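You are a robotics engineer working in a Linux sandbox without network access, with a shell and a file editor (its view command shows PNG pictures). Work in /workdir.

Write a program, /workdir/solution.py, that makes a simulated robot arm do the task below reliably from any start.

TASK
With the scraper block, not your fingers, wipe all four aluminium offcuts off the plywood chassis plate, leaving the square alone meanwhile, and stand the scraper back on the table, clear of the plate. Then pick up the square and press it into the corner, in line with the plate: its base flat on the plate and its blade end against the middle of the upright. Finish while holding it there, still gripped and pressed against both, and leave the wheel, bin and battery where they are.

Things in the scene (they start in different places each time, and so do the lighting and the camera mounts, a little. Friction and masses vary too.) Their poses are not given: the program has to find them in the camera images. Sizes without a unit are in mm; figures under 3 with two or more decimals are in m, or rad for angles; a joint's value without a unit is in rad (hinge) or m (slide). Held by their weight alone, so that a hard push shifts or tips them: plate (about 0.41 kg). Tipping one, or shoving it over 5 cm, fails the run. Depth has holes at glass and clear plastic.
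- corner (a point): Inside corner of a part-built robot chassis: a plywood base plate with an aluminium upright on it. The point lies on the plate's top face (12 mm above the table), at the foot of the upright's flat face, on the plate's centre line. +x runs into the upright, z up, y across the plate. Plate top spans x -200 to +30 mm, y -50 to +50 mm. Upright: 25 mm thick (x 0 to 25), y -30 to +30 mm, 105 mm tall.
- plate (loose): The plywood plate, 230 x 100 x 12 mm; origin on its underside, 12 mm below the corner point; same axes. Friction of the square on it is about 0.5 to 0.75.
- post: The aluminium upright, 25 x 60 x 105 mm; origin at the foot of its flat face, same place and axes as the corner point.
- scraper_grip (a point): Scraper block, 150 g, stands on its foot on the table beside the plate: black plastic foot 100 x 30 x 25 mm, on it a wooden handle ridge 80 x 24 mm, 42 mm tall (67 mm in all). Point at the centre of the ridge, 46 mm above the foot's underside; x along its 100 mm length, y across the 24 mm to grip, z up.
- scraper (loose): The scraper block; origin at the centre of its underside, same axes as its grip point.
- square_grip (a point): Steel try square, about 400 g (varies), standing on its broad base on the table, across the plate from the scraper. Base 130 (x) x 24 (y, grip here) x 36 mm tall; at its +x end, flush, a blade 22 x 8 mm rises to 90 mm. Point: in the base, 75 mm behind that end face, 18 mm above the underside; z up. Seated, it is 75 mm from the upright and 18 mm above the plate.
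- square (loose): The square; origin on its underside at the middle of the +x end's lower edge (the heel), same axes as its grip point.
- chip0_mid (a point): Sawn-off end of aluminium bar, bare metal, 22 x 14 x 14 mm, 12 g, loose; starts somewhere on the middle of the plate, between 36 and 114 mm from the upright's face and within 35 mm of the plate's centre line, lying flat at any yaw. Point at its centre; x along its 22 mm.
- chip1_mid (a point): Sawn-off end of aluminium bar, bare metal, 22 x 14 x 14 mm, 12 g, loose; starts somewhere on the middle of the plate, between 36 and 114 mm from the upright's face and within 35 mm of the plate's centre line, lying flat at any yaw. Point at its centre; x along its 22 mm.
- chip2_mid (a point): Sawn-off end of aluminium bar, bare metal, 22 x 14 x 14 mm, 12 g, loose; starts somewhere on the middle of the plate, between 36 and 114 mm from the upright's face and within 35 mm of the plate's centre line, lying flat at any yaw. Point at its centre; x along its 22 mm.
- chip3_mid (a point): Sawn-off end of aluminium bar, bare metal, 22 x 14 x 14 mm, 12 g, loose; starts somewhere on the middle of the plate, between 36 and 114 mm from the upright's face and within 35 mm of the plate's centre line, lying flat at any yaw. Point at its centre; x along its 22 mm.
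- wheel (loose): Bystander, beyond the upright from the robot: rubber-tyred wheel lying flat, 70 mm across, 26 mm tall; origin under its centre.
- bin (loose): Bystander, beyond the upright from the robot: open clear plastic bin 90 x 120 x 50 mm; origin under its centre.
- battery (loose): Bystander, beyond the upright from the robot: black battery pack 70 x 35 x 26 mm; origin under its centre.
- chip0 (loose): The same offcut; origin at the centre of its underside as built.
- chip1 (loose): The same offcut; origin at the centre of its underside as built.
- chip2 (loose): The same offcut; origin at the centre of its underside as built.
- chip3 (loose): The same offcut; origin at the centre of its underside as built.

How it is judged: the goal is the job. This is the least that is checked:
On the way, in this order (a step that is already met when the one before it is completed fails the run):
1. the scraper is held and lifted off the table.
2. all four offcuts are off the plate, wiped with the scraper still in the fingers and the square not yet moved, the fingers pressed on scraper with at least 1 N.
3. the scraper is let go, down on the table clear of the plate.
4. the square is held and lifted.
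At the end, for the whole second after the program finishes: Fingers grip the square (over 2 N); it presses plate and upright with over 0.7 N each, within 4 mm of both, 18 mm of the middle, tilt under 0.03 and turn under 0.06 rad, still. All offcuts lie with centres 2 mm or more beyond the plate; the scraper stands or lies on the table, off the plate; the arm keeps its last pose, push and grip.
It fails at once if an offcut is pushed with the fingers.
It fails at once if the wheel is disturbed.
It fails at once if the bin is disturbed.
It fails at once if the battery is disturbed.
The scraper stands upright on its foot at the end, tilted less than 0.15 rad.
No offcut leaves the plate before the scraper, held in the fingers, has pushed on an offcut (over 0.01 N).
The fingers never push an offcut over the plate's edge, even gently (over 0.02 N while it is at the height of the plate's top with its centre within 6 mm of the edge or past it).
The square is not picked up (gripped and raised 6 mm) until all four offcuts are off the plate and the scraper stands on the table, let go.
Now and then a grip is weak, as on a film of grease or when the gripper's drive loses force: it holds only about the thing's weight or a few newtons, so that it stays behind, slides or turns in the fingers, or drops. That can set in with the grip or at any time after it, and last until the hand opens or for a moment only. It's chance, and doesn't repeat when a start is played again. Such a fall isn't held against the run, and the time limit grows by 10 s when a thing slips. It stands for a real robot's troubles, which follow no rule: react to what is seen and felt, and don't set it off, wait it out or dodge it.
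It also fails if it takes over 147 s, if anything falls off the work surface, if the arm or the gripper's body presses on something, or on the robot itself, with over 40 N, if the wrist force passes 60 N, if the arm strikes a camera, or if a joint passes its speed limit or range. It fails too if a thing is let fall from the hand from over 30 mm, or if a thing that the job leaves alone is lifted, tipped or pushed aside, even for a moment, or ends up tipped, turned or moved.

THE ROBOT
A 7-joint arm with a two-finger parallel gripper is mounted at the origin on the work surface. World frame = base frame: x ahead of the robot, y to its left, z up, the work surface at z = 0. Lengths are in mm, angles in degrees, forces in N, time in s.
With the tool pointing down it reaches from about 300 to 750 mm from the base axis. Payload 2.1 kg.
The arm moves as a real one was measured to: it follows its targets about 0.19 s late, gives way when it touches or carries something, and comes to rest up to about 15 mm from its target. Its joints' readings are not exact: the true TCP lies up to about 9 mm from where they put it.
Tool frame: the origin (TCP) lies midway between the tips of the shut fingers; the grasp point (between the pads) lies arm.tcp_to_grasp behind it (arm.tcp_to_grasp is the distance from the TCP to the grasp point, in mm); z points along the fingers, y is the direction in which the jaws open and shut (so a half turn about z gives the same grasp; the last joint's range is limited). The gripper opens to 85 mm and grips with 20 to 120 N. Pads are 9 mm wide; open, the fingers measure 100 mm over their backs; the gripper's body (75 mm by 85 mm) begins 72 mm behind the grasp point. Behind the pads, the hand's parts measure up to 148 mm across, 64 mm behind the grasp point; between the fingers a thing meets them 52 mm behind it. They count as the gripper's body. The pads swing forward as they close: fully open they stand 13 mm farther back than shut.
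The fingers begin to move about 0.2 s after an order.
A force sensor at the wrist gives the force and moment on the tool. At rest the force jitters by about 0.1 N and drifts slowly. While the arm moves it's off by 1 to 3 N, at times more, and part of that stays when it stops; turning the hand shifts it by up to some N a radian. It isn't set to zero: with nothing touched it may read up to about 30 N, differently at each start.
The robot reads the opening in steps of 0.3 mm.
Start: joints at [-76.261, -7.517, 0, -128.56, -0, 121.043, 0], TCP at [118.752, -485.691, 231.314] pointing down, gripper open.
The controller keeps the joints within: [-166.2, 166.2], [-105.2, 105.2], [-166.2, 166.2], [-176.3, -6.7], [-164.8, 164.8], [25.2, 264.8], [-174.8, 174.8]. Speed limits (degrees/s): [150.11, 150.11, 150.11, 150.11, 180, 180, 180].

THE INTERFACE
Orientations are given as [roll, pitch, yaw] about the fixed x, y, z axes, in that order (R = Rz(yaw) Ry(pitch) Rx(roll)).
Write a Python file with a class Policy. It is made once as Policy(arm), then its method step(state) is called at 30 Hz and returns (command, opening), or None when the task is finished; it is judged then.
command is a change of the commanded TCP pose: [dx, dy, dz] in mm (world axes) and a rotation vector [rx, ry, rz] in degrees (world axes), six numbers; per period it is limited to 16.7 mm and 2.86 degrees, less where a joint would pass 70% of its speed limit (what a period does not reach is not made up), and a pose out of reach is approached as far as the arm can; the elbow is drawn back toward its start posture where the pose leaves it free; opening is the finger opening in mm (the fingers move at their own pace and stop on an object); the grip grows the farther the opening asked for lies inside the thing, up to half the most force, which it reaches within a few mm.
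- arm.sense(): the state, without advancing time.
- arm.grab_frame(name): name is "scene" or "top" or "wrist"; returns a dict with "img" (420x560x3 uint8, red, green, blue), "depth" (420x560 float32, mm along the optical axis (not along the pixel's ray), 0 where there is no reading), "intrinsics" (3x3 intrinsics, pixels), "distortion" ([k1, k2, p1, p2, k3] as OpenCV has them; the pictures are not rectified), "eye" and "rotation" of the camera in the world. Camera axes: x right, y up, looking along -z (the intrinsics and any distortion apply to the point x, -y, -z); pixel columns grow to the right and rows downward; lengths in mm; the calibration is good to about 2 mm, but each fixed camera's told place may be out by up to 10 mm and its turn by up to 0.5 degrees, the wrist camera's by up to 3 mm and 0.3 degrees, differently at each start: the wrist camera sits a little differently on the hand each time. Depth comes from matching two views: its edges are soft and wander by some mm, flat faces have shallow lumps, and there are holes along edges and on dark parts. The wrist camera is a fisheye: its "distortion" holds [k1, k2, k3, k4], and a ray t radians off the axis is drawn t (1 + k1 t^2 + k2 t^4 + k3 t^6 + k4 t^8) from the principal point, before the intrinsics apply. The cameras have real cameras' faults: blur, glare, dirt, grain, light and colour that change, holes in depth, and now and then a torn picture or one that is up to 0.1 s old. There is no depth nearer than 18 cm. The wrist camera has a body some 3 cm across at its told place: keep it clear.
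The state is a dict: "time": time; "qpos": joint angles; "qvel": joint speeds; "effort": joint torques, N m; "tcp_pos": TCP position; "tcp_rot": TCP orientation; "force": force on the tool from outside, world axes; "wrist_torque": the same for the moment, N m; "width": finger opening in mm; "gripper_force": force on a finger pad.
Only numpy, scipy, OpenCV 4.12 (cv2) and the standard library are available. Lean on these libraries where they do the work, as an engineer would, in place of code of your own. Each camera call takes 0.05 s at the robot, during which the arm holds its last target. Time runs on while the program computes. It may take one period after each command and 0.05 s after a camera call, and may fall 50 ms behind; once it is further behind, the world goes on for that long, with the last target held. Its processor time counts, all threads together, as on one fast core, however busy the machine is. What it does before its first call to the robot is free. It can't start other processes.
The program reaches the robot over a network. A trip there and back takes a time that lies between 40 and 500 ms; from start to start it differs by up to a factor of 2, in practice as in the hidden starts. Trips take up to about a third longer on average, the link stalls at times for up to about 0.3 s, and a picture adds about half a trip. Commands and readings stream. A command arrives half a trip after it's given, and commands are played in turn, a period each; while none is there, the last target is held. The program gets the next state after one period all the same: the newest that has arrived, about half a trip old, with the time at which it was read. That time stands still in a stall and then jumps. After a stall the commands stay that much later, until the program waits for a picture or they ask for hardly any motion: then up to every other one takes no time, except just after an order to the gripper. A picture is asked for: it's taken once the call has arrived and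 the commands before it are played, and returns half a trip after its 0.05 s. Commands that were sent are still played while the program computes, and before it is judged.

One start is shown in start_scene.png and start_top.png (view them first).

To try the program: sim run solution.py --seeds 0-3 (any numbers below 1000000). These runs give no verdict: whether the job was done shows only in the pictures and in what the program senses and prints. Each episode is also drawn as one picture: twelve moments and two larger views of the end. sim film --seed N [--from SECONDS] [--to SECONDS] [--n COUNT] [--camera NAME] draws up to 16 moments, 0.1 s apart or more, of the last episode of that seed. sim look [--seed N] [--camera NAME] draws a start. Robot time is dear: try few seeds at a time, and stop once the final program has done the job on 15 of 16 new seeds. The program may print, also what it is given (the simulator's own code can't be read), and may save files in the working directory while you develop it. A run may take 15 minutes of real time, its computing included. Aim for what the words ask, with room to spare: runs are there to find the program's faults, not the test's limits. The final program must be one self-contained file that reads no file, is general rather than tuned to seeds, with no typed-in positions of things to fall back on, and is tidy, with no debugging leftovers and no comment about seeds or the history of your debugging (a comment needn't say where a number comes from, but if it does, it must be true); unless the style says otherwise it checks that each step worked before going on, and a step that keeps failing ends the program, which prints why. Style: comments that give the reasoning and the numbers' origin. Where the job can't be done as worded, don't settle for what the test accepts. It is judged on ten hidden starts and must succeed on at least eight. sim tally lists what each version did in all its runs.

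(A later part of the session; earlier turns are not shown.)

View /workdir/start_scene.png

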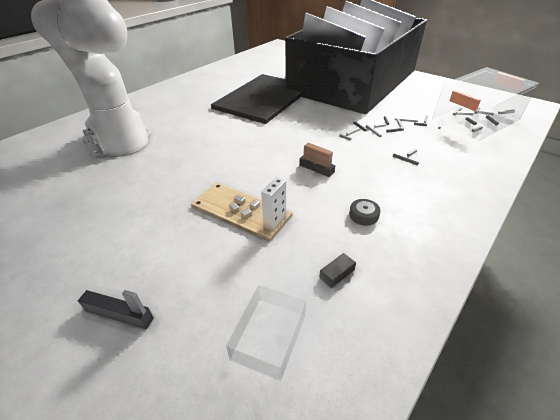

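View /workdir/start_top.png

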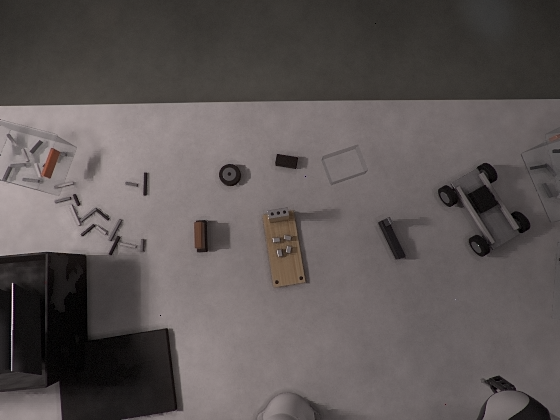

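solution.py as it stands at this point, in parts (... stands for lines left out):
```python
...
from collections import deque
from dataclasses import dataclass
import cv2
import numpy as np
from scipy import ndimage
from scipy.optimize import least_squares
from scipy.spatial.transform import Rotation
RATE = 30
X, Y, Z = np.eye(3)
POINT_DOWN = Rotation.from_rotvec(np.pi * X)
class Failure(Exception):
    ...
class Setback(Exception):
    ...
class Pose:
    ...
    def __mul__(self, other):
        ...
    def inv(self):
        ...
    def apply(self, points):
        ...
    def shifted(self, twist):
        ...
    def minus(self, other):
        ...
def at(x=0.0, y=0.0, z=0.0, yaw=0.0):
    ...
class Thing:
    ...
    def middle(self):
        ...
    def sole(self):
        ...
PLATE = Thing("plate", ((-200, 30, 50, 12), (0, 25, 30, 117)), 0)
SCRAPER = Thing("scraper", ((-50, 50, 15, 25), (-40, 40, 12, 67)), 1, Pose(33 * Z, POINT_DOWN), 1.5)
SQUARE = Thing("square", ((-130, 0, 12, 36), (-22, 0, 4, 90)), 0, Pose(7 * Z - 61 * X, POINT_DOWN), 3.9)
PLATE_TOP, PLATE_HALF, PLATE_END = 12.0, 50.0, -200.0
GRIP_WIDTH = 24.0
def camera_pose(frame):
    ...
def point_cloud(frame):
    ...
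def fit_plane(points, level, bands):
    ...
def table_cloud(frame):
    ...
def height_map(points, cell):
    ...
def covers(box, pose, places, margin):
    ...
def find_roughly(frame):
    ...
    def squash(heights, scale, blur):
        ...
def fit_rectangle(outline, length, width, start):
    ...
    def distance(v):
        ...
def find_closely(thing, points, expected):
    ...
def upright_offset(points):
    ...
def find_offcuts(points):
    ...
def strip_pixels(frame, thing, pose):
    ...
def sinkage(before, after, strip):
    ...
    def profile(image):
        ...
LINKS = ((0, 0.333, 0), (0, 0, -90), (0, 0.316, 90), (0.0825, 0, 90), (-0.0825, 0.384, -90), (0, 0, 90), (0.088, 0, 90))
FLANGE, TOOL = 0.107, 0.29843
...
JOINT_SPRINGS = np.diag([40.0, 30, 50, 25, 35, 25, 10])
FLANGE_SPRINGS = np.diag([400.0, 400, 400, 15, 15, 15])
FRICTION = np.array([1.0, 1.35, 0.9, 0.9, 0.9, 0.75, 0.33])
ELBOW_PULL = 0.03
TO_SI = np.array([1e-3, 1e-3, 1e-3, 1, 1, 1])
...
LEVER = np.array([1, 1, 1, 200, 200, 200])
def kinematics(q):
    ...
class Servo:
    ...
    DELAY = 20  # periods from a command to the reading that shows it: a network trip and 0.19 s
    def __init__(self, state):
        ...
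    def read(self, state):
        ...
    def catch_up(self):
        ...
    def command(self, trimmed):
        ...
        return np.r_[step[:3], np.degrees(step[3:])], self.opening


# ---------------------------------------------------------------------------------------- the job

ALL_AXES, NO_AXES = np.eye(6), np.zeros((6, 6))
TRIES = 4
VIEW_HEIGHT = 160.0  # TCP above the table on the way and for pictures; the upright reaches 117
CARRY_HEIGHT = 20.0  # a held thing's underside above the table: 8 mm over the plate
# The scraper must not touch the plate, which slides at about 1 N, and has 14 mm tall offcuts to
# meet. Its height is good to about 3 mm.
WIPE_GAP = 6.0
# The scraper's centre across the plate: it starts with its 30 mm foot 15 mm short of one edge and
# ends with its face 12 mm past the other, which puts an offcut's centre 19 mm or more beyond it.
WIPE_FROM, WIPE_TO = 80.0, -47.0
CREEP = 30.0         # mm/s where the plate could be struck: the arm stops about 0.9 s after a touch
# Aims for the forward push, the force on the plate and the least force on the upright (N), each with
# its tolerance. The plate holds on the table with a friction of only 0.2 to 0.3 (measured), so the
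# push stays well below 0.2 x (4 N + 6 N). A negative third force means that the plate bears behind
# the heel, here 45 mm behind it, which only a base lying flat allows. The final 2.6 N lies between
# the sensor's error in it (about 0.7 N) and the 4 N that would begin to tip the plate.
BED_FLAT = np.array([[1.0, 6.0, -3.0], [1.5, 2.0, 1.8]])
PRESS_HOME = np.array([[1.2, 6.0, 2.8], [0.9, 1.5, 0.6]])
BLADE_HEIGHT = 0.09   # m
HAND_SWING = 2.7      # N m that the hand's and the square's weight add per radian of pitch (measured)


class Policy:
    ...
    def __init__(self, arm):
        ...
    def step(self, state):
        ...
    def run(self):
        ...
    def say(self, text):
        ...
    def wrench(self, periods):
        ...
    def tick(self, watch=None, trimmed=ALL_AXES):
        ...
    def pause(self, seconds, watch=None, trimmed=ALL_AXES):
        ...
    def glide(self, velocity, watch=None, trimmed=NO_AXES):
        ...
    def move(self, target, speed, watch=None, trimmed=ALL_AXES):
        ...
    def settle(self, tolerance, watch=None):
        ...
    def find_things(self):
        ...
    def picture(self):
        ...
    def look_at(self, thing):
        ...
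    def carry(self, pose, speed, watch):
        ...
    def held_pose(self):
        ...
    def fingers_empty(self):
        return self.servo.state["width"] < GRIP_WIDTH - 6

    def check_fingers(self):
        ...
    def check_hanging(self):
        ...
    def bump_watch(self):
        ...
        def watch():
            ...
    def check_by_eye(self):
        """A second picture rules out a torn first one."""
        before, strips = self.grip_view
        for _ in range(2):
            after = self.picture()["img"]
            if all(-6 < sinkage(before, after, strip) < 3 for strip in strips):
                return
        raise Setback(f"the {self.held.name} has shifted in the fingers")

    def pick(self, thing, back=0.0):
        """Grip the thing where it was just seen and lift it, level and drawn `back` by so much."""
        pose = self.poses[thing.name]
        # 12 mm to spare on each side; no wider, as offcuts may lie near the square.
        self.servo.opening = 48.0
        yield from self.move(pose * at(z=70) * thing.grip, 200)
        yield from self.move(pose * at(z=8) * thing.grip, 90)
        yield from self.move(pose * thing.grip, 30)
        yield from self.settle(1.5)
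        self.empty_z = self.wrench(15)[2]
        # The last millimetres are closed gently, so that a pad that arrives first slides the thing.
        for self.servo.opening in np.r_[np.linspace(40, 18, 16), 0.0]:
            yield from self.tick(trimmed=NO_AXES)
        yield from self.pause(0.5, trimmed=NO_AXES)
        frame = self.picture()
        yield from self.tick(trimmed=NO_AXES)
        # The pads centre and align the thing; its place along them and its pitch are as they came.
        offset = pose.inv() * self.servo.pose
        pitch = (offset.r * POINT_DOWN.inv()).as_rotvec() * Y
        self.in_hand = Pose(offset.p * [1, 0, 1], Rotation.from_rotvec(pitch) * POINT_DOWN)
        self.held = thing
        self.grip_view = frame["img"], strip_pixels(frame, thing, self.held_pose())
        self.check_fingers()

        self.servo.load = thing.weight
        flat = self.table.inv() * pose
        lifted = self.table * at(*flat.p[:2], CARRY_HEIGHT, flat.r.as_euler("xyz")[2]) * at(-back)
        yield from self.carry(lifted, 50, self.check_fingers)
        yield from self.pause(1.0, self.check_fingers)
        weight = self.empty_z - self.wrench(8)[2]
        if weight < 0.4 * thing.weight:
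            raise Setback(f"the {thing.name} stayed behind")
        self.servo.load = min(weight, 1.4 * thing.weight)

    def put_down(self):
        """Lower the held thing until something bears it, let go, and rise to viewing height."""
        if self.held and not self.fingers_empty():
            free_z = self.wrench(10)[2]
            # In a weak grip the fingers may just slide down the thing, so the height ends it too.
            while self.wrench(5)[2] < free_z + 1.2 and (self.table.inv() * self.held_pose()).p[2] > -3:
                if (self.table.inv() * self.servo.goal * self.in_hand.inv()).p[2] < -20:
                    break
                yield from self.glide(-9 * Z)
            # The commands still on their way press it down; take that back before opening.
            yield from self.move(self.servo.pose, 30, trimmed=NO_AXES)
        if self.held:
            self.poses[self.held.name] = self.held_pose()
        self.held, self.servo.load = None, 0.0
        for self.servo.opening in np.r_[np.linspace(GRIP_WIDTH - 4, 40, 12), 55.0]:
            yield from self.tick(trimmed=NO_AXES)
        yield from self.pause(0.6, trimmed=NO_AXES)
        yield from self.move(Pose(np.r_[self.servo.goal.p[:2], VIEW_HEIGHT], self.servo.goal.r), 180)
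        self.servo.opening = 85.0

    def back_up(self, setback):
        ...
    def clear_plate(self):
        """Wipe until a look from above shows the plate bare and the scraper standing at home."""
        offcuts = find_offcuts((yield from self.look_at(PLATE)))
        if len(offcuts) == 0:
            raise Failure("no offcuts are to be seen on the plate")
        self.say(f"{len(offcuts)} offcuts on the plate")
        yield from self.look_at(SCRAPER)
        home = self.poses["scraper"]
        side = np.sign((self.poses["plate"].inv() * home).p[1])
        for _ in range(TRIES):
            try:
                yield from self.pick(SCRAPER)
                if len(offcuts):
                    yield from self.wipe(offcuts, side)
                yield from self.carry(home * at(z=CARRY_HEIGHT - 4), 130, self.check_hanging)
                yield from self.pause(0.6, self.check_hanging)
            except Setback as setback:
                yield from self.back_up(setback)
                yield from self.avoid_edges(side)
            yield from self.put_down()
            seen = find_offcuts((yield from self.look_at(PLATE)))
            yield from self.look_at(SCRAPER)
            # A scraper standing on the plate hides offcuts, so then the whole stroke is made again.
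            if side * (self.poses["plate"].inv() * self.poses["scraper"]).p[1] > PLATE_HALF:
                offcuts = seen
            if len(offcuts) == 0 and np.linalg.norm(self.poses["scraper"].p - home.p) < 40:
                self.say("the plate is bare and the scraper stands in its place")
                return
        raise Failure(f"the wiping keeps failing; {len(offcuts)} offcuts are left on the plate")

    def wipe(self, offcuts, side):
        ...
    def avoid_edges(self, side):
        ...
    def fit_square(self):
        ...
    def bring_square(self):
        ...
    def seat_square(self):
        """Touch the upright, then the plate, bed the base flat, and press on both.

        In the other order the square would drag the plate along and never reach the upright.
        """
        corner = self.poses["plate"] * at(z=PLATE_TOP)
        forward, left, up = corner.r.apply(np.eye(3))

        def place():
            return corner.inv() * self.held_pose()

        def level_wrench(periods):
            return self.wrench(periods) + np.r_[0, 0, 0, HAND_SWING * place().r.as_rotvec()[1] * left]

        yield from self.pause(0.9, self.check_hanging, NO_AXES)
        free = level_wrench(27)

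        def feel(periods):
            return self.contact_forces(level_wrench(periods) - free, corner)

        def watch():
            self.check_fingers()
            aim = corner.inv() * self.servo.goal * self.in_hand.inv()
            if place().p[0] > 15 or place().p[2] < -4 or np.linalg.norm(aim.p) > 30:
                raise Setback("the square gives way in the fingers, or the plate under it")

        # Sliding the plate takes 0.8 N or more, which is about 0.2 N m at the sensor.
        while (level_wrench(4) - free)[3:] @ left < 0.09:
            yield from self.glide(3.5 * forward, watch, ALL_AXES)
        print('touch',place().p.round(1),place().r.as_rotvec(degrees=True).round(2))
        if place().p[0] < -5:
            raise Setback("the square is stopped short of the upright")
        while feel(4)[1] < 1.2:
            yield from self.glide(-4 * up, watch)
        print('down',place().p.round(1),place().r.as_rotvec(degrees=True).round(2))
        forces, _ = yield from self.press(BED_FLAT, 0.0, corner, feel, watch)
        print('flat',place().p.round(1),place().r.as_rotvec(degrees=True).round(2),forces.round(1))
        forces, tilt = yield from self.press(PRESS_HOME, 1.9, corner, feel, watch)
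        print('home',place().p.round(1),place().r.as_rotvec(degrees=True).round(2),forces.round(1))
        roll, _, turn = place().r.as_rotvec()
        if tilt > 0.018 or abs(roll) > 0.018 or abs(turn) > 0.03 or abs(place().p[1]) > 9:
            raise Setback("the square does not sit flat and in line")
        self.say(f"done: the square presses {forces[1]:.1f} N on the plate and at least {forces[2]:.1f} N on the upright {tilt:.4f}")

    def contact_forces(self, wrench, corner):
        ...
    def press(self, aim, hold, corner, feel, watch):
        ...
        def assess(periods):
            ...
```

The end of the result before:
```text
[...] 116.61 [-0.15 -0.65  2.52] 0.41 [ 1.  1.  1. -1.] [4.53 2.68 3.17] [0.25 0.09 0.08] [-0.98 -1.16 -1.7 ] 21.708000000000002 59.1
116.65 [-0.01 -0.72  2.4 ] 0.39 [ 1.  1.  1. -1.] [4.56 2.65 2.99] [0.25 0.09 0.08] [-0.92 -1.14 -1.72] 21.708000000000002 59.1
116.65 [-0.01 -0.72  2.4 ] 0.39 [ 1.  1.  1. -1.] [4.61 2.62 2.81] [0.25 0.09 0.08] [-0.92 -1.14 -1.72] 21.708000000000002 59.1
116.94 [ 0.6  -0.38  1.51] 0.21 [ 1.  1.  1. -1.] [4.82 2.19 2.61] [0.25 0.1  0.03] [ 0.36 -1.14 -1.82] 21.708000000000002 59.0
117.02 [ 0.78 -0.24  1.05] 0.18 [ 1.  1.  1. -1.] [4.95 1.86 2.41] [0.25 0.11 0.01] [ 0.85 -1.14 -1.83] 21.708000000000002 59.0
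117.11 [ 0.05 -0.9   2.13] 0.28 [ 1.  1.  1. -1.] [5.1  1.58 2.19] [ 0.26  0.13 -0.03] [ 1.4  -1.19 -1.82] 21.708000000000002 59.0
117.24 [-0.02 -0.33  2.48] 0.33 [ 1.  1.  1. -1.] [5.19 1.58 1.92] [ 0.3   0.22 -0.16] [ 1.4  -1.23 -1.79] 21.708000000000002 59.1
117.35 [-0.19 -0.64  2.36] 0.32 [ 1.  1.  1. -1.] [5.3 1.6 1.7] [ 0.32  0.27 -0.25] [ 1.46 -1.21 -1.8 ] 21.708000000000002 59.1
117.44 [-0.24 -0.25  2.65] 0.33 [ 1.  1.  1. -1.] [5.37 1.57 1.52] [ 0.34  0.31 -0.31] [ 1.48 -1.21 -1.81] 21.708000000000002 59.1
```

```bash
cd /workdir; python3 - <<'E'
import pickle,glob
from solution import *
np.set_printoptions(precision=0,suppress=True,linewidth=200)
W=[];C=[];PL=[]
for fn in sorted(glob.glob('data/top_*')):
    f=pickle.load(open(fn,'rb'));P=find_roughly(f);T,pts=table_cloud(f);h,o=height_map(pts,4.)
    hole=ndimage.binary_opening(np.isinf(h),np.ones((7,7)));h[np.isinf(h)]=0
    pl=o+np.moveaxis(np.indices(h.shape),0,-1)*4
    m=(ndimage.gaussian_filter(h,1)>15)|(hole&(np.hypot(pl[...,0],pl[...,1])<840)&(pl[...,0]>680))
    for th in(PLATE,SCRAPER,SQUARE):m&=~covers(th.boxes[0],P[th.name],pl,18)
    m&=(pl[...,0]>660)&(abs(pl[...,1])<380);Q=pl[m];i=P['plate'].inv()
    Qp=i.apply(np.c_[Q,0*Q[:,0]]);side=np.sign((i*P['scraper']).p[1])
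    lane=Qp[:,0]-(-10);near=np.hypot(np.maximum(lane,0),np.maximum(abs(Qp[:,1])-105,0))
    C.append(near.min());w=Q[Q[:,1]>110];W.append([w[:,0].min(),w[:,1].mean(),Q[Q[:,1]<-60,0].min()]);PL.append(P['plate'].p[0])
print(np.sort(C));print(np.sort(np.array(W)[:,0]),np.array(W).min(0),np.array(W).max(0),max(PL))
E
```

```text
[ 29.  44.  52.  56.  57.  58.  59.  61.  61.  65.  74.  80.  83.  84.  85.  85.  86.  89.  89.  91.  91.  93.  98. 108. 111. 116. 118. 119. 135. 136.]
[681. 682. 682. 682. 682. 702. 702. 709. 710. 712. 714. 717. 717. 717. 718. 718. 721. 722. 722. 724. 726. 726. 729. 729. 734. 734. 734. 738. 746. 754.] [681. 158. 682.] [754. 250. 722.] 680.9149260911943
```

```bash
cd /workdir; python3 - <<'E'
import re
s=open('solution.py').read()
def rep(a,b):
    global s
    assert s.count(a)==1,a
    s=s.replace(a,b)
def span(a,b,new):
    global s
    i=s.index(a);j=s.index(b,i) if b else len(s);s=s[:i]+new+s[j:]
s=re.sub(r"\n *print\('[^\n]*","",s);s=re.sub(r"\n *self\.dbg=[^\n]*","",s)
rep(' on the upright {tilt:.4f}")',' on the upright, "\n                 f"tilted {tilt:.3f} rad")')
rep('''        return self.servo.state["width"] < GRIP_WIDTH - 6''','''        return self.servo.state["width"] < GRIP_WIDTH / 2''')
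rep('''        if self.held:
            self.poses[self.held.name] = self.held_pose()
        self.held, self.servo.load = None, 0.0
        for self.servo.opening in np.r_[np.linspace(GRIP_WIDTH - 4, 40, 12), 55.0]:
            yield from self.tick(trimmed=NO_AXES)
        yield from self.pause(0.6, trimmed=NO_AXES)
''','''        if self.held:
            self.poses[self.held.name] = self.held_pose()
            self.held, self.servo.load = None, 0.0
            yield from self.work_fingers(GRIP_WIDTH - 4, 40, OPENING)
''')
rep('''        # 12 mm to spare on each side; no wider, as offcuts may lie near the square.
        self.servo.opening = 48.0
''','''        self.servo.opening = OPENING
''')
span("        # The last millimetres are closed","        frame = self.picture()",'''        yield from self.work_fingers(40, GRIP_WIDTH - 6, 0.0)
''')
rep("    def pick(self",'''    def work_fingers(self, first, last, final):
        """Open or close, gently where the pads meet the thing, so that they do not knock it over."""
        for opening in np.r_[np.linspace(first, last, 15), final]:
            self.servo.opening = opening
            yield from self.tick(trimmed=NO_AXES)
        yield from self.pause(0.6, trimmed=NO_AXES)

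    def pick(self''')
rep("lifted = self.table * at(*flat.p[:2], CARRY_HEIGHT,","lifted = self.table * at(*flat.p[:2], LIFT_HEIGHT,")
rep("CARRY_HEIGHT - 4), 130","CARRY_HEIGHT), 130")
span("VIEW_HEIGHT = 160.0","# The scraper must not",'''OPENING = 48.0       # 12 mm to spare on each side; no wider, as offcuts may lie near the square
VIEW_HEIGHT = 160.0  # TCP above the table on the way and for pictures; the upright reaches 117
LIFT_HEIGHT = 24.0   # a held thing's underside above the table while it is weighed
CARRY_HEIGHT = 20.0  # and on the way: 8 mm over the plate, yet too low to topple if it slips
''')
span("# Aims for the forward","BED_FLAT =",'''# Aims for the forward push, the force on the plate and the least force on the upright (N), and their
# tolerances. Friction on the table is only 0.2 to 0.3 (measured), so the push stays below
# 0.2 x (4 N + 6 N). A negative third force means that the plate bears behind the heel, here 45 mm
# behind it, as it does when the base lies flat. The final aim keeps the upright's force well above
# the sensor's error in it (about 0.5 N).
''')
rep('''            if place().p[0] > 15 or place().p[2] < -4 or np.linalg.norm(aim.p) > 30:
                raise''','''            # A sound press moves the plate 3 mm at most, and flexes the pads by about 2 degrees.
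            pose = place()
            if pose.p[0] > 10 or pose.p[2] < -4 or pose.r.magnitude() > np.radians(4.5) or np.linalg.norm(aim.p) > 30:
                raise''')
rep('''        """A second picture rules out a torn first one."""''','''        """Has the scraper slid down? It is too light for the force sensor to tell.

        A second picture rules out a torn first one.
        """''')
open('solution.py','w').write(s)
E
cat solution.py
```

```text
"""Wipe the offcuts off the chassis plate with the scraper, then press the square into the corner.

Units are mm, N, s and rad. All poses are in the frame that the joint readings give. The wrist
camera's told pose comes from the same readings, so what it sees close to the hand can be reached
although that frame is some mm and about a degree off the true one.
"""
from collections import deque
from dataclasses import dataclass

import cv2
import numpy as np
from scipy import ndimage
from scipy.optimize import least_squares
from scipy.spatial.transform import Rotation

RATE = 30
X, Y, Z = np.eye(3)
POINT_DOWN = Rotation.from_rotvec(np.pi * X)


class Failure(Exception):
    """The job cannot go on."""


class Setback(Exception):
    """A step with a thing in the hand went wrong: put the thing down and start the step afresh."""


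@dataclass(frozen=True)
class Pose:
    p: np.ndarray
    r: Rotation

    def __mul__(self, other):
        return Pose(self.p + self.r.apply(other.p), self.r * other.r)

    def inv(self):
        return Pose(-self.r.inv().apply(self.p), self.r.inv())

    def apply(self, points):
        return self.p + self.r.apply(points)

    def shifted(self, twist):
        """Moved by [translation, rotation vector] in world axes."""
        return Pose(self.p + twist[:3], Rotation.from_rotvec(twist[3:]) * self.r)

    def minus(self, other):
        """The twist that takes `other` here."""
        return np.r_[self.p - other.p, (self.r * other.r.inv()).as_rotvec()]


def at(x=0.0, y=0.0, z=0.0, yaw=0.0):
    return Pose(np.array([x, y, z], float), Rotation.from_rotvec(yaw * Z))


@dataclass(frozen=True)
class Thing:
    name: str
    boxes: tuple        # (x from, x to, half width, height of the top), lowest first
    face: int           # which box's top face fixes the pose
    grip: Pose = None   # the TCP in the thing's frame while it is held
    weight: float = 0.0

    @property
    def middle(self):
        return (self.boxes[0][0] + self.boxes[0][1]) / 2

    @property
    def sole(self):
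        x0, x1, half, _ = self.boxes[0]
        return np.array([[x, y, 0.0] for x in (x0, x1) for y in (-half, half)])


# Sizes and weights are the task's; each origin is on the underside. The fingertips stay 8 mm above
# the scraper's foot, out of the offcuts' reach. The square is held at its centre of mass (61 mm
# behind the heel, from its two boxes) so that it does not turn in the narrow pads.
PLATE = Thing("plate", ((-200, 30, 50, 12), (0, 25, 30, 117)), 0)
SCRAPER = Thing("scraper", ((-50, 50, 15, 25), (-40, 40, 12, 67)), 1, Pose(33 * Z, POINT_DOWN), 1.5)
SQUARE = Thing("square", ((-130, 0, 12, 36), (-22, 0, 4, 90)), 0, Pose(7 * Z - 61 * X, POINT_DOWN), 3.9)
PLATE_TOP, PLATE_HALF, PLATE_END = 12.0, 50.0, -200.0
GRIP_WIDTH = 24.0


# ---------------------------------------------------------------------------------------- seeing

def camera_pose(frame):
    return Pose(np.asarray(frame["eye"], float), Rotation.from_euler("xyz", frame["rotation"], degrees=True))


def point_cloud(frame):
    """World points of all pixels that have a depth."""
    rows, cols = np.nonzero(frame["depth"])
    distortion = np.asarray(frame["distortion"], float)
    undistort = cv2.fisheye.undistortPoints if len(distortion) == 4 else cv2.undistortPoints
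    rays = undistort(np.c_[cols, rows][:, None].astype(float), frame["intrinsics"], distortion)[:, 0]
    local = np.c_[rays[:, 0], -rays[:, 1], -np.ones(len(rays))] * frame["depth"][rows, cols, None]
    return camera_pose(frame).apply(local)


def fit_plane(points, level, bands):
    """Frame of the near-level plane at about z = level, fitted to ever narrower bands of points."""
    terms = np.c_[points[:, :2], np.ones(len(points))]
    plane = np.array([0.0, 0.0, level])
    for band in bands:
        near = np.abs(terms @ plane - points[:, 2]) < band
        plane = np.linalg.lstsq(terms[near], points[near, 2], rcond=None)[0]
    return Pose(plane[2] * Z, Rotation.align_vectors([-plane[0], -plane[1], 1.0], Z)[0])


def table_cloud(frame):
    """The table's frame as this picture shows it, and the points within the arm's reach in it."""
    points = point_cloud(frame)
    points = points[(np.hypot(points[:, 0], points[:, 1]) < 850) & (points[:, 0] > 150) & (points[:, 2] > -40)]
    table = fit_plane(points[::7], np.median(points[:, 2]), (15, 8, 5, 3))
    return table, table.inv().apply(points)


def height_map(points, cell):
    """Highest point in each cell (-inf where there is none) and the position of cell (0, 0)."""
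    origin = points[:, :2].min(0) - 3 * cell
    cells = np.round((points[:, :2] - origin) / cell).astype(int)
    heights = np.full(cells.max(0) + 4, -np.inf, np.float32)
    np.maximum.at(heights, tuple(cells.T), points[:, 2].astype(np.float32))
    return heights, origin


def covers(box, pose, places, margin):
    """Which of the places (..., 2) lie within `margin` of the box's footprint."""
    x, y = np.moveaxis((places - pose.p[:2]) @ pose.r.as_matrix()[:2, :2], -1, 0)
    return (x > box[0] - margin) & (x < box[1] + margin) & (np.abs(y) < box[2] + margin)


def find_roughly(frame):
    """Poses of the plate, square and scraper to about a centimetre, from a fixed camera's depth.

    Shapes are matched, not colours, because glare washes colours out. Each thing is taken to point
    away from the robot; the closer look settles that.
    """
    def squash(heights, scale, blur):
        return cv2.GaussianBlur(np.tanh(heights / scale).astype(np.float32), (0, 0), blur)

    cell = 4.0
    heights, origin = height_map(table_cloud(frame)[1], cell)
    # Small holes are closed; large ones are mostly table in something's shadow.
    holes = np.isinf(heights)
    heights[holes] = 0
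    heights[holes] = ndimage.grey_closing(heights, 3)[holes]
    places = origin + np.moveaxis(np.indices(heights.shape), 0, -1) * cell
    found = {}
    # The plate's heights are squashed harder, so that its thin board counts as much as its upright.
    for thing, scale in ((PLATE, 40), (SQUARE, 90), (SCRAPER, 90)):
        seen = squash(heights, scale, 0.8)
        x0, x1, half, _ = thing.boxes[0]
        reach = int((np.hypot((x1 - x0) / 2, half) + 25) / cell)
        grid = np.moveaxis(np.mgrid[-reach:reach + 1, -reach:reach + 1], 0, -1) * cell
        matches = []
        for yaw in np.radians(np.arange(-90, 90, 6)):
            pose = at(yaw=yaw) * at(-thing.middle)
            model = np.zeros(grid.shape[:2])
            for box in thing.boxes:
                model[covers(box, pose, grid, 4)] = box[3]  # from afar, things look 4 mm fatter
            model = squash(model, scale, 1.3)
            # A rim of bare table belongs to the pattern, which keeps it off the clutter.
            rim = covers(thing.boxes[0], pose, grid, 25).astype(np.float32)
            misfit, _, (col, row), _ = cv2.minMaxLoc(cv2.matchTemplate(seen, model, cv2.TM_SQDIFF, mask=rim))
            matches.append((misfit / np.sum(model ** 2), at(*places[row + reach, col + reach]) * pose))
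        misfit, pose = min(matches, key=lambda match: match[0])
        # In sample pictures the right thing scored below 0.2, and wrong ones 0.35 or more.
        if misfit < 0.32:
            found[thing.name] = pose
            heights[covers(thing.boxes[0], pose, places, 25)] = 0
    return found


def fit_rectangle(outline, length, width, start):
    """(x, y, yaw) of the rectangle that follows the outline, and the share of it that fits."""
    def distance(v):
        local = np.abs((outline - v[:2]) @ Rotation.from_rotvec(v[2] * Z).as_matrix()[:2, :2])
        # Soft depth edges shrink a face evenly on all sides; v[3] takes that up.
        return np.max(local - [length / 2, width / 2], axis=1) + v[3]

    fit = least_squares(distance, np.r_[start, 0.0], loss="cauchy", x_scale=[1, 1, 0.02, 1], max_nfev=30)
    return fit.x[:3], np.mean(np.abs(fit.fun) < 2.5) * (abs(fit.x[3]) < 3.5)


def find_closely(thing, points, expected):
    """The thing's pose in the table's frame from the outline of its top face, or None.

    Only a thing standing the right way up has that face at that height.
    """
    x0, x1, half, top = thing.boxes[thing.face]
    points = points[np.linalg.norm(points[:, :2] - expected.apply(thing.middle * X)[:2], axis=1) < 170]
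    # A thing that has slipped from the hand may stand on the plate, or with one end on it.
    ceiling = top + 4 if thing is PLATE else top + PLATE_TOP + 5
    band = points[(points[:, 2] > top - 4) & (points[:, 2] < ceiling)]
    if len(band) < 200:
        return None
    cell = 1.5
    heights, origin = height_map(band, cell)
    # Opening the mask removes side faces, which are mere lines from above.
    mask = ndimage.binary_opening(ndimage.binary_closing(np.isfinite(heights)), np.ones((3, 3)))
    labels, count = ndimage.label(mask)
    if count == 0:
        return None
    areas = np.bincount(labels.ravel())[1:] * cell ** 2
    blob = labels == 1 + np.argmin(np.abs(np.log(areas / ((x1 - x0) * 2 * half))))
    face = band[blob[tuple(np.round((band[:, :2] - origin) / cell).astype(int).T)]]
    plane = fit_plane(face, np.median(face[:, 2]), (10, 4, 2, 1.5))

    contour = max(cv2.findContours(blob.astype(np.uint8), cv2.RETR_EXTERNAL, cv2.CHAIN_APPROX_NONE)[0], key=len)
    outline = (origin + contour[:, 0, ::-1] * cell).astype(np.float32)
    centre, sides, angle = cv2.minAreaRect(outline)
    starts = [np.r_[centre, np.radians(angle + 90 * (sides[0] < sides[1]))],
              np.r_[expected.apply((x0 + x1) / 2 * X)[:2], expected.r.as_euler("xyz")[2]]]
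    (x, y, yaw), share = max((fit_rectangle(outline, x1 - x0, 2 * half, s) for s in starts), key=lambda f: f[1])
    if share < 0.5:
        return None

    # The scraper has no front: take the end away from the robot. The others have a tall part there.
    heading = np.array([np.cos(yaw), np.sin(yaw)])
    if thing is SCRAPER:
        front = heading @ [x, y]
    else:
        tall = points[points[:, 2] > thing.boxes[1][3] - 25, :2] - [x, y]
        along, across = tall @ heading, tall @ [-heading[1], heading[0]]
        along = along[(np.abs(along) < (x1 - x0) / 2 + 10) & (np.abs(across) < half)]
        if len(along) < 20:
            return None
        front = np.median(along)
    normal = plane.r.apply(Z)
    z = plane.p[2] - normal[:2] @ [x, y] / normal[2]
    pose = at(x, y, z, yaw + np.pi * (front < 0))
    # Lumps in the depth feign a slope of a degree or so; more than 2 degrees lengthwise is real.
    pitch = np.arcsin(normal @ pose.r.apply(X))
    if abs(pitch) > np.radians(2):
        pose = pose * Pose(np.zeros(3), Rotation.from_rotvec(pitch * Y))
    return pose * at(-(x0 + x1) / 2, 0, -top)


def upright_offset(points):
    """Where along x the upright's face really is, given points in the plate's frame."""
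    x, y, z = points.T
    face = (np.abs(x) < 8) & (np.abs(y) < 22) & (z > 35) & (z < 100)
    return np.median(x[face]) if face.sum() > 30 else 0.0


def find_offcuts(points):
    """Centres (x, y) of the offcuts on the plate, given points in the plate's frame.

    Those on the plate reach 26 mm above the table and those beside it 14 mm, so 19 mm parts them.
    """
    x, y, z = points.T
    raised = points[(x > PLATE_END - 10) & (x < -7) & (np.abs(y) < PLATE_HALF + 20) & (z > 19)]
    if len(raised) == 0:
        return np.empty((0, 2))
    cell = 2.0
    heights, origin = height_map(raised, cell)
    labels, count = ndimage.label(ndimage.binary_opening(np.isfinite(heights)))
    centres = []
    for label in range(1, count + 1):
        cells = np.argwhere(labels == label)
        centre = origin + cells.mean(0) * cell
        # Specks are noise, and anything taller than two stacked offcuts is the scraper or the square.
        if len(cells) * cell ** 2 > 50 and heights[labels == label].max() < 44 and abs(centre[1]) < PLATE_HALF + 3:
            centres.append(centre)
    return np.reshape(centres, (-1, 2))


def strip_pixels(frame, thing, pose):
    """Wrist camera pixels of two strips across the held thing's top face: at its tail, and by the pads."""
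    x0, _, half, top = thing.boxes[thing.face]
    strips = []
    for first in (x0 + 5, thing.grip.p[0] - 20):
        x, y = np.meshgrid(np.linspace(first, first + 12, 25), np.linspace(-half - 4, half + 4, 161), indexing="ij")
        local = (camera_pose(frame).inv() * pose).apply(np.c_[x.ravel(), y.ravel(), np.full(x.size, top)]) * [1, -1, -1]
        rays = (local[:, :2] / local[:, 2:])[:, None]
        pixels = cv2.fisheye.distortPoints(rays, frame["intrinsics"], np.asarray(frame["distortion"], float))
        strips.append(pixels.reshape(*x.shape, 2).astype(np.float32))
    return strips


def sinkage(before, after, strip):
    """How far the strip has sunk away from the camera between two pictures (mm); inf if it is gone.

    A held thing is too near for depth. But its top face is some 140 mm from the camera, so its
    lengthwise grain and its two edges draw together by 1/140 for each mm that it slides down.
    """
    def profile(image):
        across = cv2.remap(image.mean(2).astype(np.float32), strip, None, cv2.INTER_CUBIC).mean(0)
        slope = ndimage.gaussian_filter1d(np.log(across + 10), 1.5, order=1)
        # Capping the slope lets the faint grain count as much as edges, whose look follows the light.
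        return np.tanh(slope / (2 * np.median(np.abs(slope)) + 1e-6))

    old, new = profile(before), profile(after)
    middle = len(old) // 2
    offsets = np.arange(-70, 71)  # samples of 0.2 mm: the face and 2 mm beside it
    sunk, shift = (grid.reshape(-1, 1) for grid in np.meshgrid(np.arange(-12, 25, 0.5), np.arange(-3, 3.1, 0.5)))
    # The camera is 11 mm to one side, so a sinking face also drifts toward that side.
    moved = np.interp(middle + (offsets - 55) * 140 / (140 + sunk) + 55 + shift, np.arange(len(new)), new)
    scores = moved @ old[middle + offsets] / np.linalg.norm(moved, axis=1) / np.linalg.norm(old[middle + offsets])
    if scores.max() < 0.25:
        return np.inf
    # Changing light alone can favour a wrong answer, but only slightly.
    return sunk[np.argmax(scores), 0] if scores.max() > scores[sunk[:, 0] == 0].max() + 0.1 else 0.0


# ---------------------------------------------------------------------------------------- moving

# The arm's links as modified Denavit-Hartenberg rows (a, d, alpha) in m and degrees, and the
# distances from the last joint to the flange and the TCP. They reproduce the reported TCP pose.
LINKS = ((0, 0.333, 0), (0, 0, -90), (0, 0.316, 90), (0.0825, 0, 90), (-0.0825, 0.384, -90), (0, 0, 90), (0.088, 0, 90))
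FLANGE, TOOL = 0.107, 0.29843
# Fitted to logged joint torques: springs in the joints and at the flange (SI units), each joint's
# dry friction (N m), and the share of the elbow's swing that the controller takes back per period.
JOINT_SPRINGS = np.diag([40.0, 30, 50, 25, 35, 25, 10])
FLANGE_SPRINGS = np.diag([400.0, 400, 400, 15, 15, 15])
FRICTION = np.array([1.0, 1.35, 0.9, 0.9, 0.9, 0.75, 0.33])
< truncated lines 318-543 >
...   return self.servo.pose * self.in_hand.inv()

    def fingers_empty(self):
        return self.servo.state["width"] < GRIP_WIDTH / 2

    def check_fingers(self):
        if self.fingers_empty():
            raise Setback(f"the {self.held.name} is not between the fingers")
        # A full grip reads about 60 N.
        if self.servo.state["gripper_force"] < 15:
            raise Setback(f"the grip on the {self.held.name} has lost its force")

    def check_hanging(self):
        """The scraper's 1.5 N is lost in the noise of a move, so this notices only the square."""
        self.check_fingers()
        if self.wrench(18)[2] - (self.empty_z - self.servo.load) > max(2.4, 0.7 * self.servo.load):
            raise Setback(f"the {self.held.name} has slid down or run onto something")

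    def bump_watch(self):
        """A check for slow moves without turning: nothing heavier than offcuts is being pushed.

        The moment is far steadier than the force. At 0.3 m below the sensor, four offcuts make under
        0.1 N m and the sliding plate about 0.25 N m or more.
        """
        rest = self.wrench(6)

        def watch():
            self.check_hanging()
            if np.linalg.norm((self.wrench(7) - rest)[3:5]) > 0.18:
                raise Setback(f"the {self.held.name} drags or has run into something")
        return watch

    def check_by_eye(self):
        """Has the scraper slid down? It is too light for the force sensor to tell.

        A second picture rules out a torn first one.
        """
        before, strips = self.grip_view
        for _ in range(2):
            after = self.picture()["img"]
            if all(-6 < sinkage(before, after, strip) < 3 for strip in strips):
                return
        raise Setback(f"the {self.held.name} has shifted in the fingers")

    def work_fingers(self, first, last, final):
        """Open or close, gently where the pads meet the thing, so that they do not knock it over."""
        for opening in np.r_[np.linspace(first, last, 15), final]:
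            self.servo.opening = opening
            yield from self.tick(trimmed=NO_AXES)
        yield from self.pause(0.6, trimmed=NO_AXES)

    def pick(self, thing, back=0.0):
        """Grip the thing where it was just seen and lift it, level and drawn `back` by so much."""
        pose = self.poses[thing.name]
        self.servo.opening = OPENING
        yield from self.move(pose * at(z=70) * thing.grip, 200)
        yield from self.move(pose * at(z=8) * thing.grip, 90)
        yield from self.move(pose * thing.grip, 30)
        yield from self.settle(1.5)
        self.empty_z = self.wrench(15)[2]
        yield from self.work_fingers(40, GRIP_WIDTH - 6, 0.0)
        frame = self.picture()
        yield from self.tick(trimmed=NO_AXES)
        # The pads centre and align the thing; its place along them and its pitch are as they came.
        offset = pose.inv() * self.servo.pose
        pitch = (offset.r * POINT_DOWN.inv()).as_rotvec() * Y
        self.in_hand = Pose(offset.p * [1, 0, 1], Rotation.from_rotvec(pitch) * POINT_DOWN)
        self.held = thing
        self.grip_view = frame["img"], strip_pixels(frame, thing, self.held_pose())
        self.check_fingers()

        self.servo.load = thing.weight
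        flat = self.table.inv() * pose
        lifted = self.table * at(*flat.p[:2], LIFT_HEIGHT, flat.r.as_euler("xyz")[2]) * at(-back)
        yield from self.carry(lifted, 50, self.check_fingers)
        yield from self.pause(1.0, self.check_fingers)
        weight = self.empty_z - self.wrench(8)[2]
        if weight < 0.4 * thing.weight:
            raise Setback(f"the {thing.name} stayed behind")
        self.servo.load = min(weight, 1.4 * thing.weight)

    def put_down(self):
        """Lower the held thing until something bears it, let go, and rise to viewing height."""
        if self.held and not self.fingers_empty():
            free_z = self.wrench(10)[2]
            # In a weak grip the fingers may just slide down the thing, so the height ends it too.
            while self.wrench(5)[2] < free_z + 1.2 and (self.table.inv() * self.held_pose()).p[2] > -3:
                if (self.table.inv() * self.servo.goal * self.in_hand.inv()).p[2] < -20:
                    break
                yield from self.glide(-9 * Z)
            # The commands still on their way press it down; take that back before opening.
            yield from self.move(self.servo.pose, 30, trimmed=NO_AXES)
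        if self.held:
            self.poses[self.held.name] = self.held_pose()
            self.held, self.servo.load = None, 0.0
            yield from self.work_fingers(GRIP_WIDTH - 4, 40, OPENING)
        yield from self.move(Pose(np.r_[self.servo.goal.p[:2], VIEW_HEIGHT], self.servo.goal.r), 180)
        self.servo.opening = 85.0

    def back_up(self, setback):
        """Return to where the hand was when the trouble was felt; it has gone on since."""
        self.say(f"{setback}; putting it down to start afresh")
        yield from self.move(self.servo.pose, 150, trimmed=NO_AXES)
        yield from self.pause(0.8, trimmed=NO_AXES)

    # -- wiping

    def clear_plate(self):
        """Wipe until a look from above shows the plate bare and the scraper standing at home."""
        offcuts = find_offcuts((yield from self.look_at(PLATE)))
        if len(offcuts) == 0:
            raise Failure("no offcuts are to be seen on the plate")
        self.say(f"{len(offcuts)} offcuts on the plate")
        yield from self.look_at(SCRAPER)
        home = self.poses["scraper"]
        side = np.sign((self.poses["plate"].inv() * home).p[1])
        for _ in range(TRIES):
            try:
                yield from self.pick(SCRAPER)
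                if len(offcuts):
                    yield from self.wipe(offcuts, side)
                yield from self.carry(home * at(z=CARRY_HEIGHT), 130, self.check_hanging)
                yield from self.pause(0.6, self.check_hanging)
            except Setback as setback:
                yield from self.back_up(setback)
                yield from self.avoid_edges(side)
            yield from self.put_down()
            seen = find_offcuts((yield from self.look_at(PLATE)))
            yield from self.look_at(SCRAPER)
            # A scraper standing on the plate hides offcuts, so then the whole stroke is made again.
            if side * (self.poses["plate"].inv() * self.poses["scraper"]).p[1] > PLATE_HALF:
                offcuts = seen
            if len(offcuts) == 0 and np.linalg.norm(self.poses["scraper"].p - home.p) < 40:
                self.say("the plate is bare and the scraper stands in its place")
                return
        raise Failure(f"the wiping keeps failing; {len(offcuts)} offcuts are left on the plate")

    def wipe(self, offcuts, side):
        """One stroke across the plate, away from the scraper's side, and back over the clean part."""
        # The 100 mm foot is centred on the offcuts but stays 10 mm clear of the upright. Any that lie
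        # more than 80 mm behind the foremost are left for another stroke.
        along = offcuts[offcuts[:, 0] > offcuts[:, 0].max() - 80, 0]
        lane = min((along.min() + along.max()) / 2, -60)
        start, end = (self.poses["plate"] * at(lane, side * y, PLATE_TOP + WIPE_GAP) for y in (WIPE_FROM, WIPE_TO))
        yield from self.carry(start, 120, self.check_hanging)
        yield from self.settle(1.5, self.check_hanging)
        self.check_by_eye()
        watch = self.bump_watch()
        yield from self.carry(end, CREEP, watch)
        yield from self.pause(0.2, watch)
        yield from self.carry(start, 2 * CREEP, watch)

    def avoid_edges(self, side):
        """Released at the plate's edge the scraper would topple: move it well on or well off."""
        if self.held and not self.fingers_empty():
            plate = self.poses["plate"]
            x, y, _ = (plate.inv() * self.held_pose()).p
            safe = side * (max(side * y, WIPE_FROM + 10) if side * y > 30 else max(side * y, -25))
            if safe != y:
                yield from self.carry(plate * at(x, safe, PLATE_TOP + WIPE_GAP), 50, None)
                yield from self.pause(0.8)

    # -- seating the square

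    def fit_square(self):
        for _ in range(TRIES):
            yield from self.look_at(SQUARE)
            try:
                yield from self.bring_square()
                yield from self.seat_square()
                return
            except Setback as setback:
                yield from self.back_up(setback)
                yield from self.put_down()
                yield from self.look_at(PLATE)
        raise Failure("the square cannot be seated")

    def bring_square(self):
        """Pick the square up and hover it just short of the corner.

        It comes in over the plate's near end, because the offcuts now lie along the side.
        """
        plate = self.poses["plate"]
        x, y, _ = (plate.inv() * self.poses["square"]).p
        over_plate = abs(y) < PLATE_HALF and x > PLATE_END + 10
        yield from self.pick(SQUARE, back=8.0 if over_plate else 0.0)
        entry = min(x - 8, -20) if over_plate else PLATE_END - 15
        if abs(y) > 90:
            yield from self.carry(plate * at(entry, np.sign(y) * 75, CARRY_HEIGHT), 150, self.check_hanging)
        yield from self.carry(plate * at(entry, 0, CARRY_HEIGHT), 120, self.check_hanging)
        yield from self.settle(2.5, self.check_hanging)
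        watch = self.bump_watch()
        yield from self.carry(plate * at(-20, 0, CARRY_HEIGHT), CREEP, watch)
        # Half a degree nose up, so that it is the heel that finds the upright.
        nose_up = Pose(np.zeros(3), Rotation.from_rotvec(-np.radians(0.5) * Y))
        yield from self.carry(plate * at(-8, 0, PLATE_TOP + 4.5) * nose_up, 20, watch)
        yield from self.settle(1.2, watch)

    def seat_square(self):
        """Touch the upright, then the plate, bed the base flat, and press on both.

        In the other order the square would drag the plate along and never reach the upright.
        """
        corner = self.poses["plate"] * at(z=PLATE_TOP)
        forward, left, up = corner.r.apply(np.eye(3))

        def place():
            return corner.inv() * self.held_pose()

        def level_wrench(periods):
            return self.wrench(periods) + np.r_[0, 0, 0, HAND_SWING * place().r.as_rotvec()[1] * left]

        yield from self.pause(0.9, self.check_hanging, NO_AXES)
        free = level_wrench(27)

        def feel(periods):
            return self.contact_forces(level_wrench(periods) - free, corner)

        def watch():
            self.check_fingers()
            aim = corner.inv() * self.servo.goal * self.in_hand.inv()
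            # A sound press moves the plate 3 mm at most, and flexes the pads by about 2 degrees.
            pose = place()
            if pose.p[0] > 10 or pose.p[2] < -4 or pose.r.magnitude() > np.radians(4.5) or np.linalg.norm(aim.p) > 30:
                raise Setback("the square gives way in the fingers, or the plate under it")

        # Sliding the plate takes 0.8 N or more, which is about 0.2 N m at the sensor.
        while (level_wrench(4) - free)[3:] @ left < 0.09:
            yield from self.glide(3.5 * forward, watch, ALL_AXES)
        if place().p[0] < -5:
            raise Setback("the square is stopped short of the upright")
        while feel(4)[1] < 1.2:
            yield from self.glide(-4 * up, watch)
        forces, _ = yield from self.press(BED_FLAT, 0.0, corner, feel, watch)
        forces, tilt = yield from self.press(PRESS_HOME, 1.9, corner, feel, watch)
        roll, _, turn = place().r.as_rotvec()
        if tilt > 0.018 or abs(roll) > 0.018 or abs(turn) > 0.03 or abs(place().p[1]) > 9:
            raise Setback("the square does not sit flat and in line")
        self.say(f"done: the square presses {forces[1]:.1f} N on the plate and at least {forces[2]:.1f} N on the upright, "
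                 f"tilted {tilt:.3f} rad")

    def contact_forces(self, wrench, corner):
        """Forward push, force on the plate, least force on the upright, and sideways push (N).

        The square grips the plate better than the plate grips the table, so a forward push may all go
        into friction and says nothing about the upright. The moment about the heel does: friction has
        no lever there and the plate can only lift the tail, so whatever holds the nose up is the
        upright, acting on at most the blade's height.
        """
        force, moment = wrench[:3], wrench[3:]
        # The sensor's moment is taken about the last joint (measured by dragging the heel).
        sensor = self.servo.pose.apply(-1000 * TOOL * Z)
        moment = moment + np.cross((sensor - self.held_pose().p) / 1000, force)
        force, moment = corner.r.inv().apply([force, moment])
        return np.array([-force[0], force[2], -moment[1] / BLADE_HEIGHT, -force[1]])

    def press(self, aim, hold, corner, feel, watch):
        """Shift the goal and turn it about the heel until the forces meet `aim` and, with the goal
        at rest for `hold` seconds, still do. Returns them, and how far the square has tilted meanwhile.
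        """
        forward, left, up = corner.r.apply(np.eye(3))
        deadline = self.servo.state["time"] + 20
        lowest = np.inf

        def assess(periods):
            # The pads flex by over a degree, so the hand's pitch is not the square's. But if the square
            # rocks on its heel, the grip rises.
            nonlocal lowest
            height = self.servo.pose.p @ up
            lowest = min(lowest, height)
            tilt = (height - lowest) / -self.in_hand.p[0]
            # It rocks once the heel's friction is used up; turning on would add tilt but no force.
            wanted = aim[0] - [0, 0, np.interp(tilt, [0.002, 0.007], [0, 0.8])]
            forces = feel(periods)
            return forces, tilt, np.r_[wanted, 0.0] - forces

        while self.servo.state["time"] < deadline:
            forces, tilt, errors = assess(12)
            if np.all(np.abs(errors[:3]) < aim[1]):
                yield from self.pause(hold, watch, NO_AXES)
                forces, tilt, errors = assess(RATE if hold else 12)
                if np.all(np.abs(errors[:3]) < aim[1] + 0.25):
                    return forces, tilt
            # The arm is a spring of about 0.7 N/mm, and of 4 N on the upright per degree. These rates
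            # close about half of an error in a second, which the delay allows.
            push, down, nose, sideways = errors
            shift = 0.9 * push * forward + 0.6 * sideways * left - 0.8 * down * up
            turn = np.clip(0.0022 * nose, -0.01, 0.01) * left
            heel = (self.servo.goal * self.in_hand.inv()).shifted(np.r_[shift, turn] / RATE)
            self.servo.goal = heel * self.in_hand
            yield from self.tick(watch, NO_AXES)
        raise Setback("the press does not settle")
```

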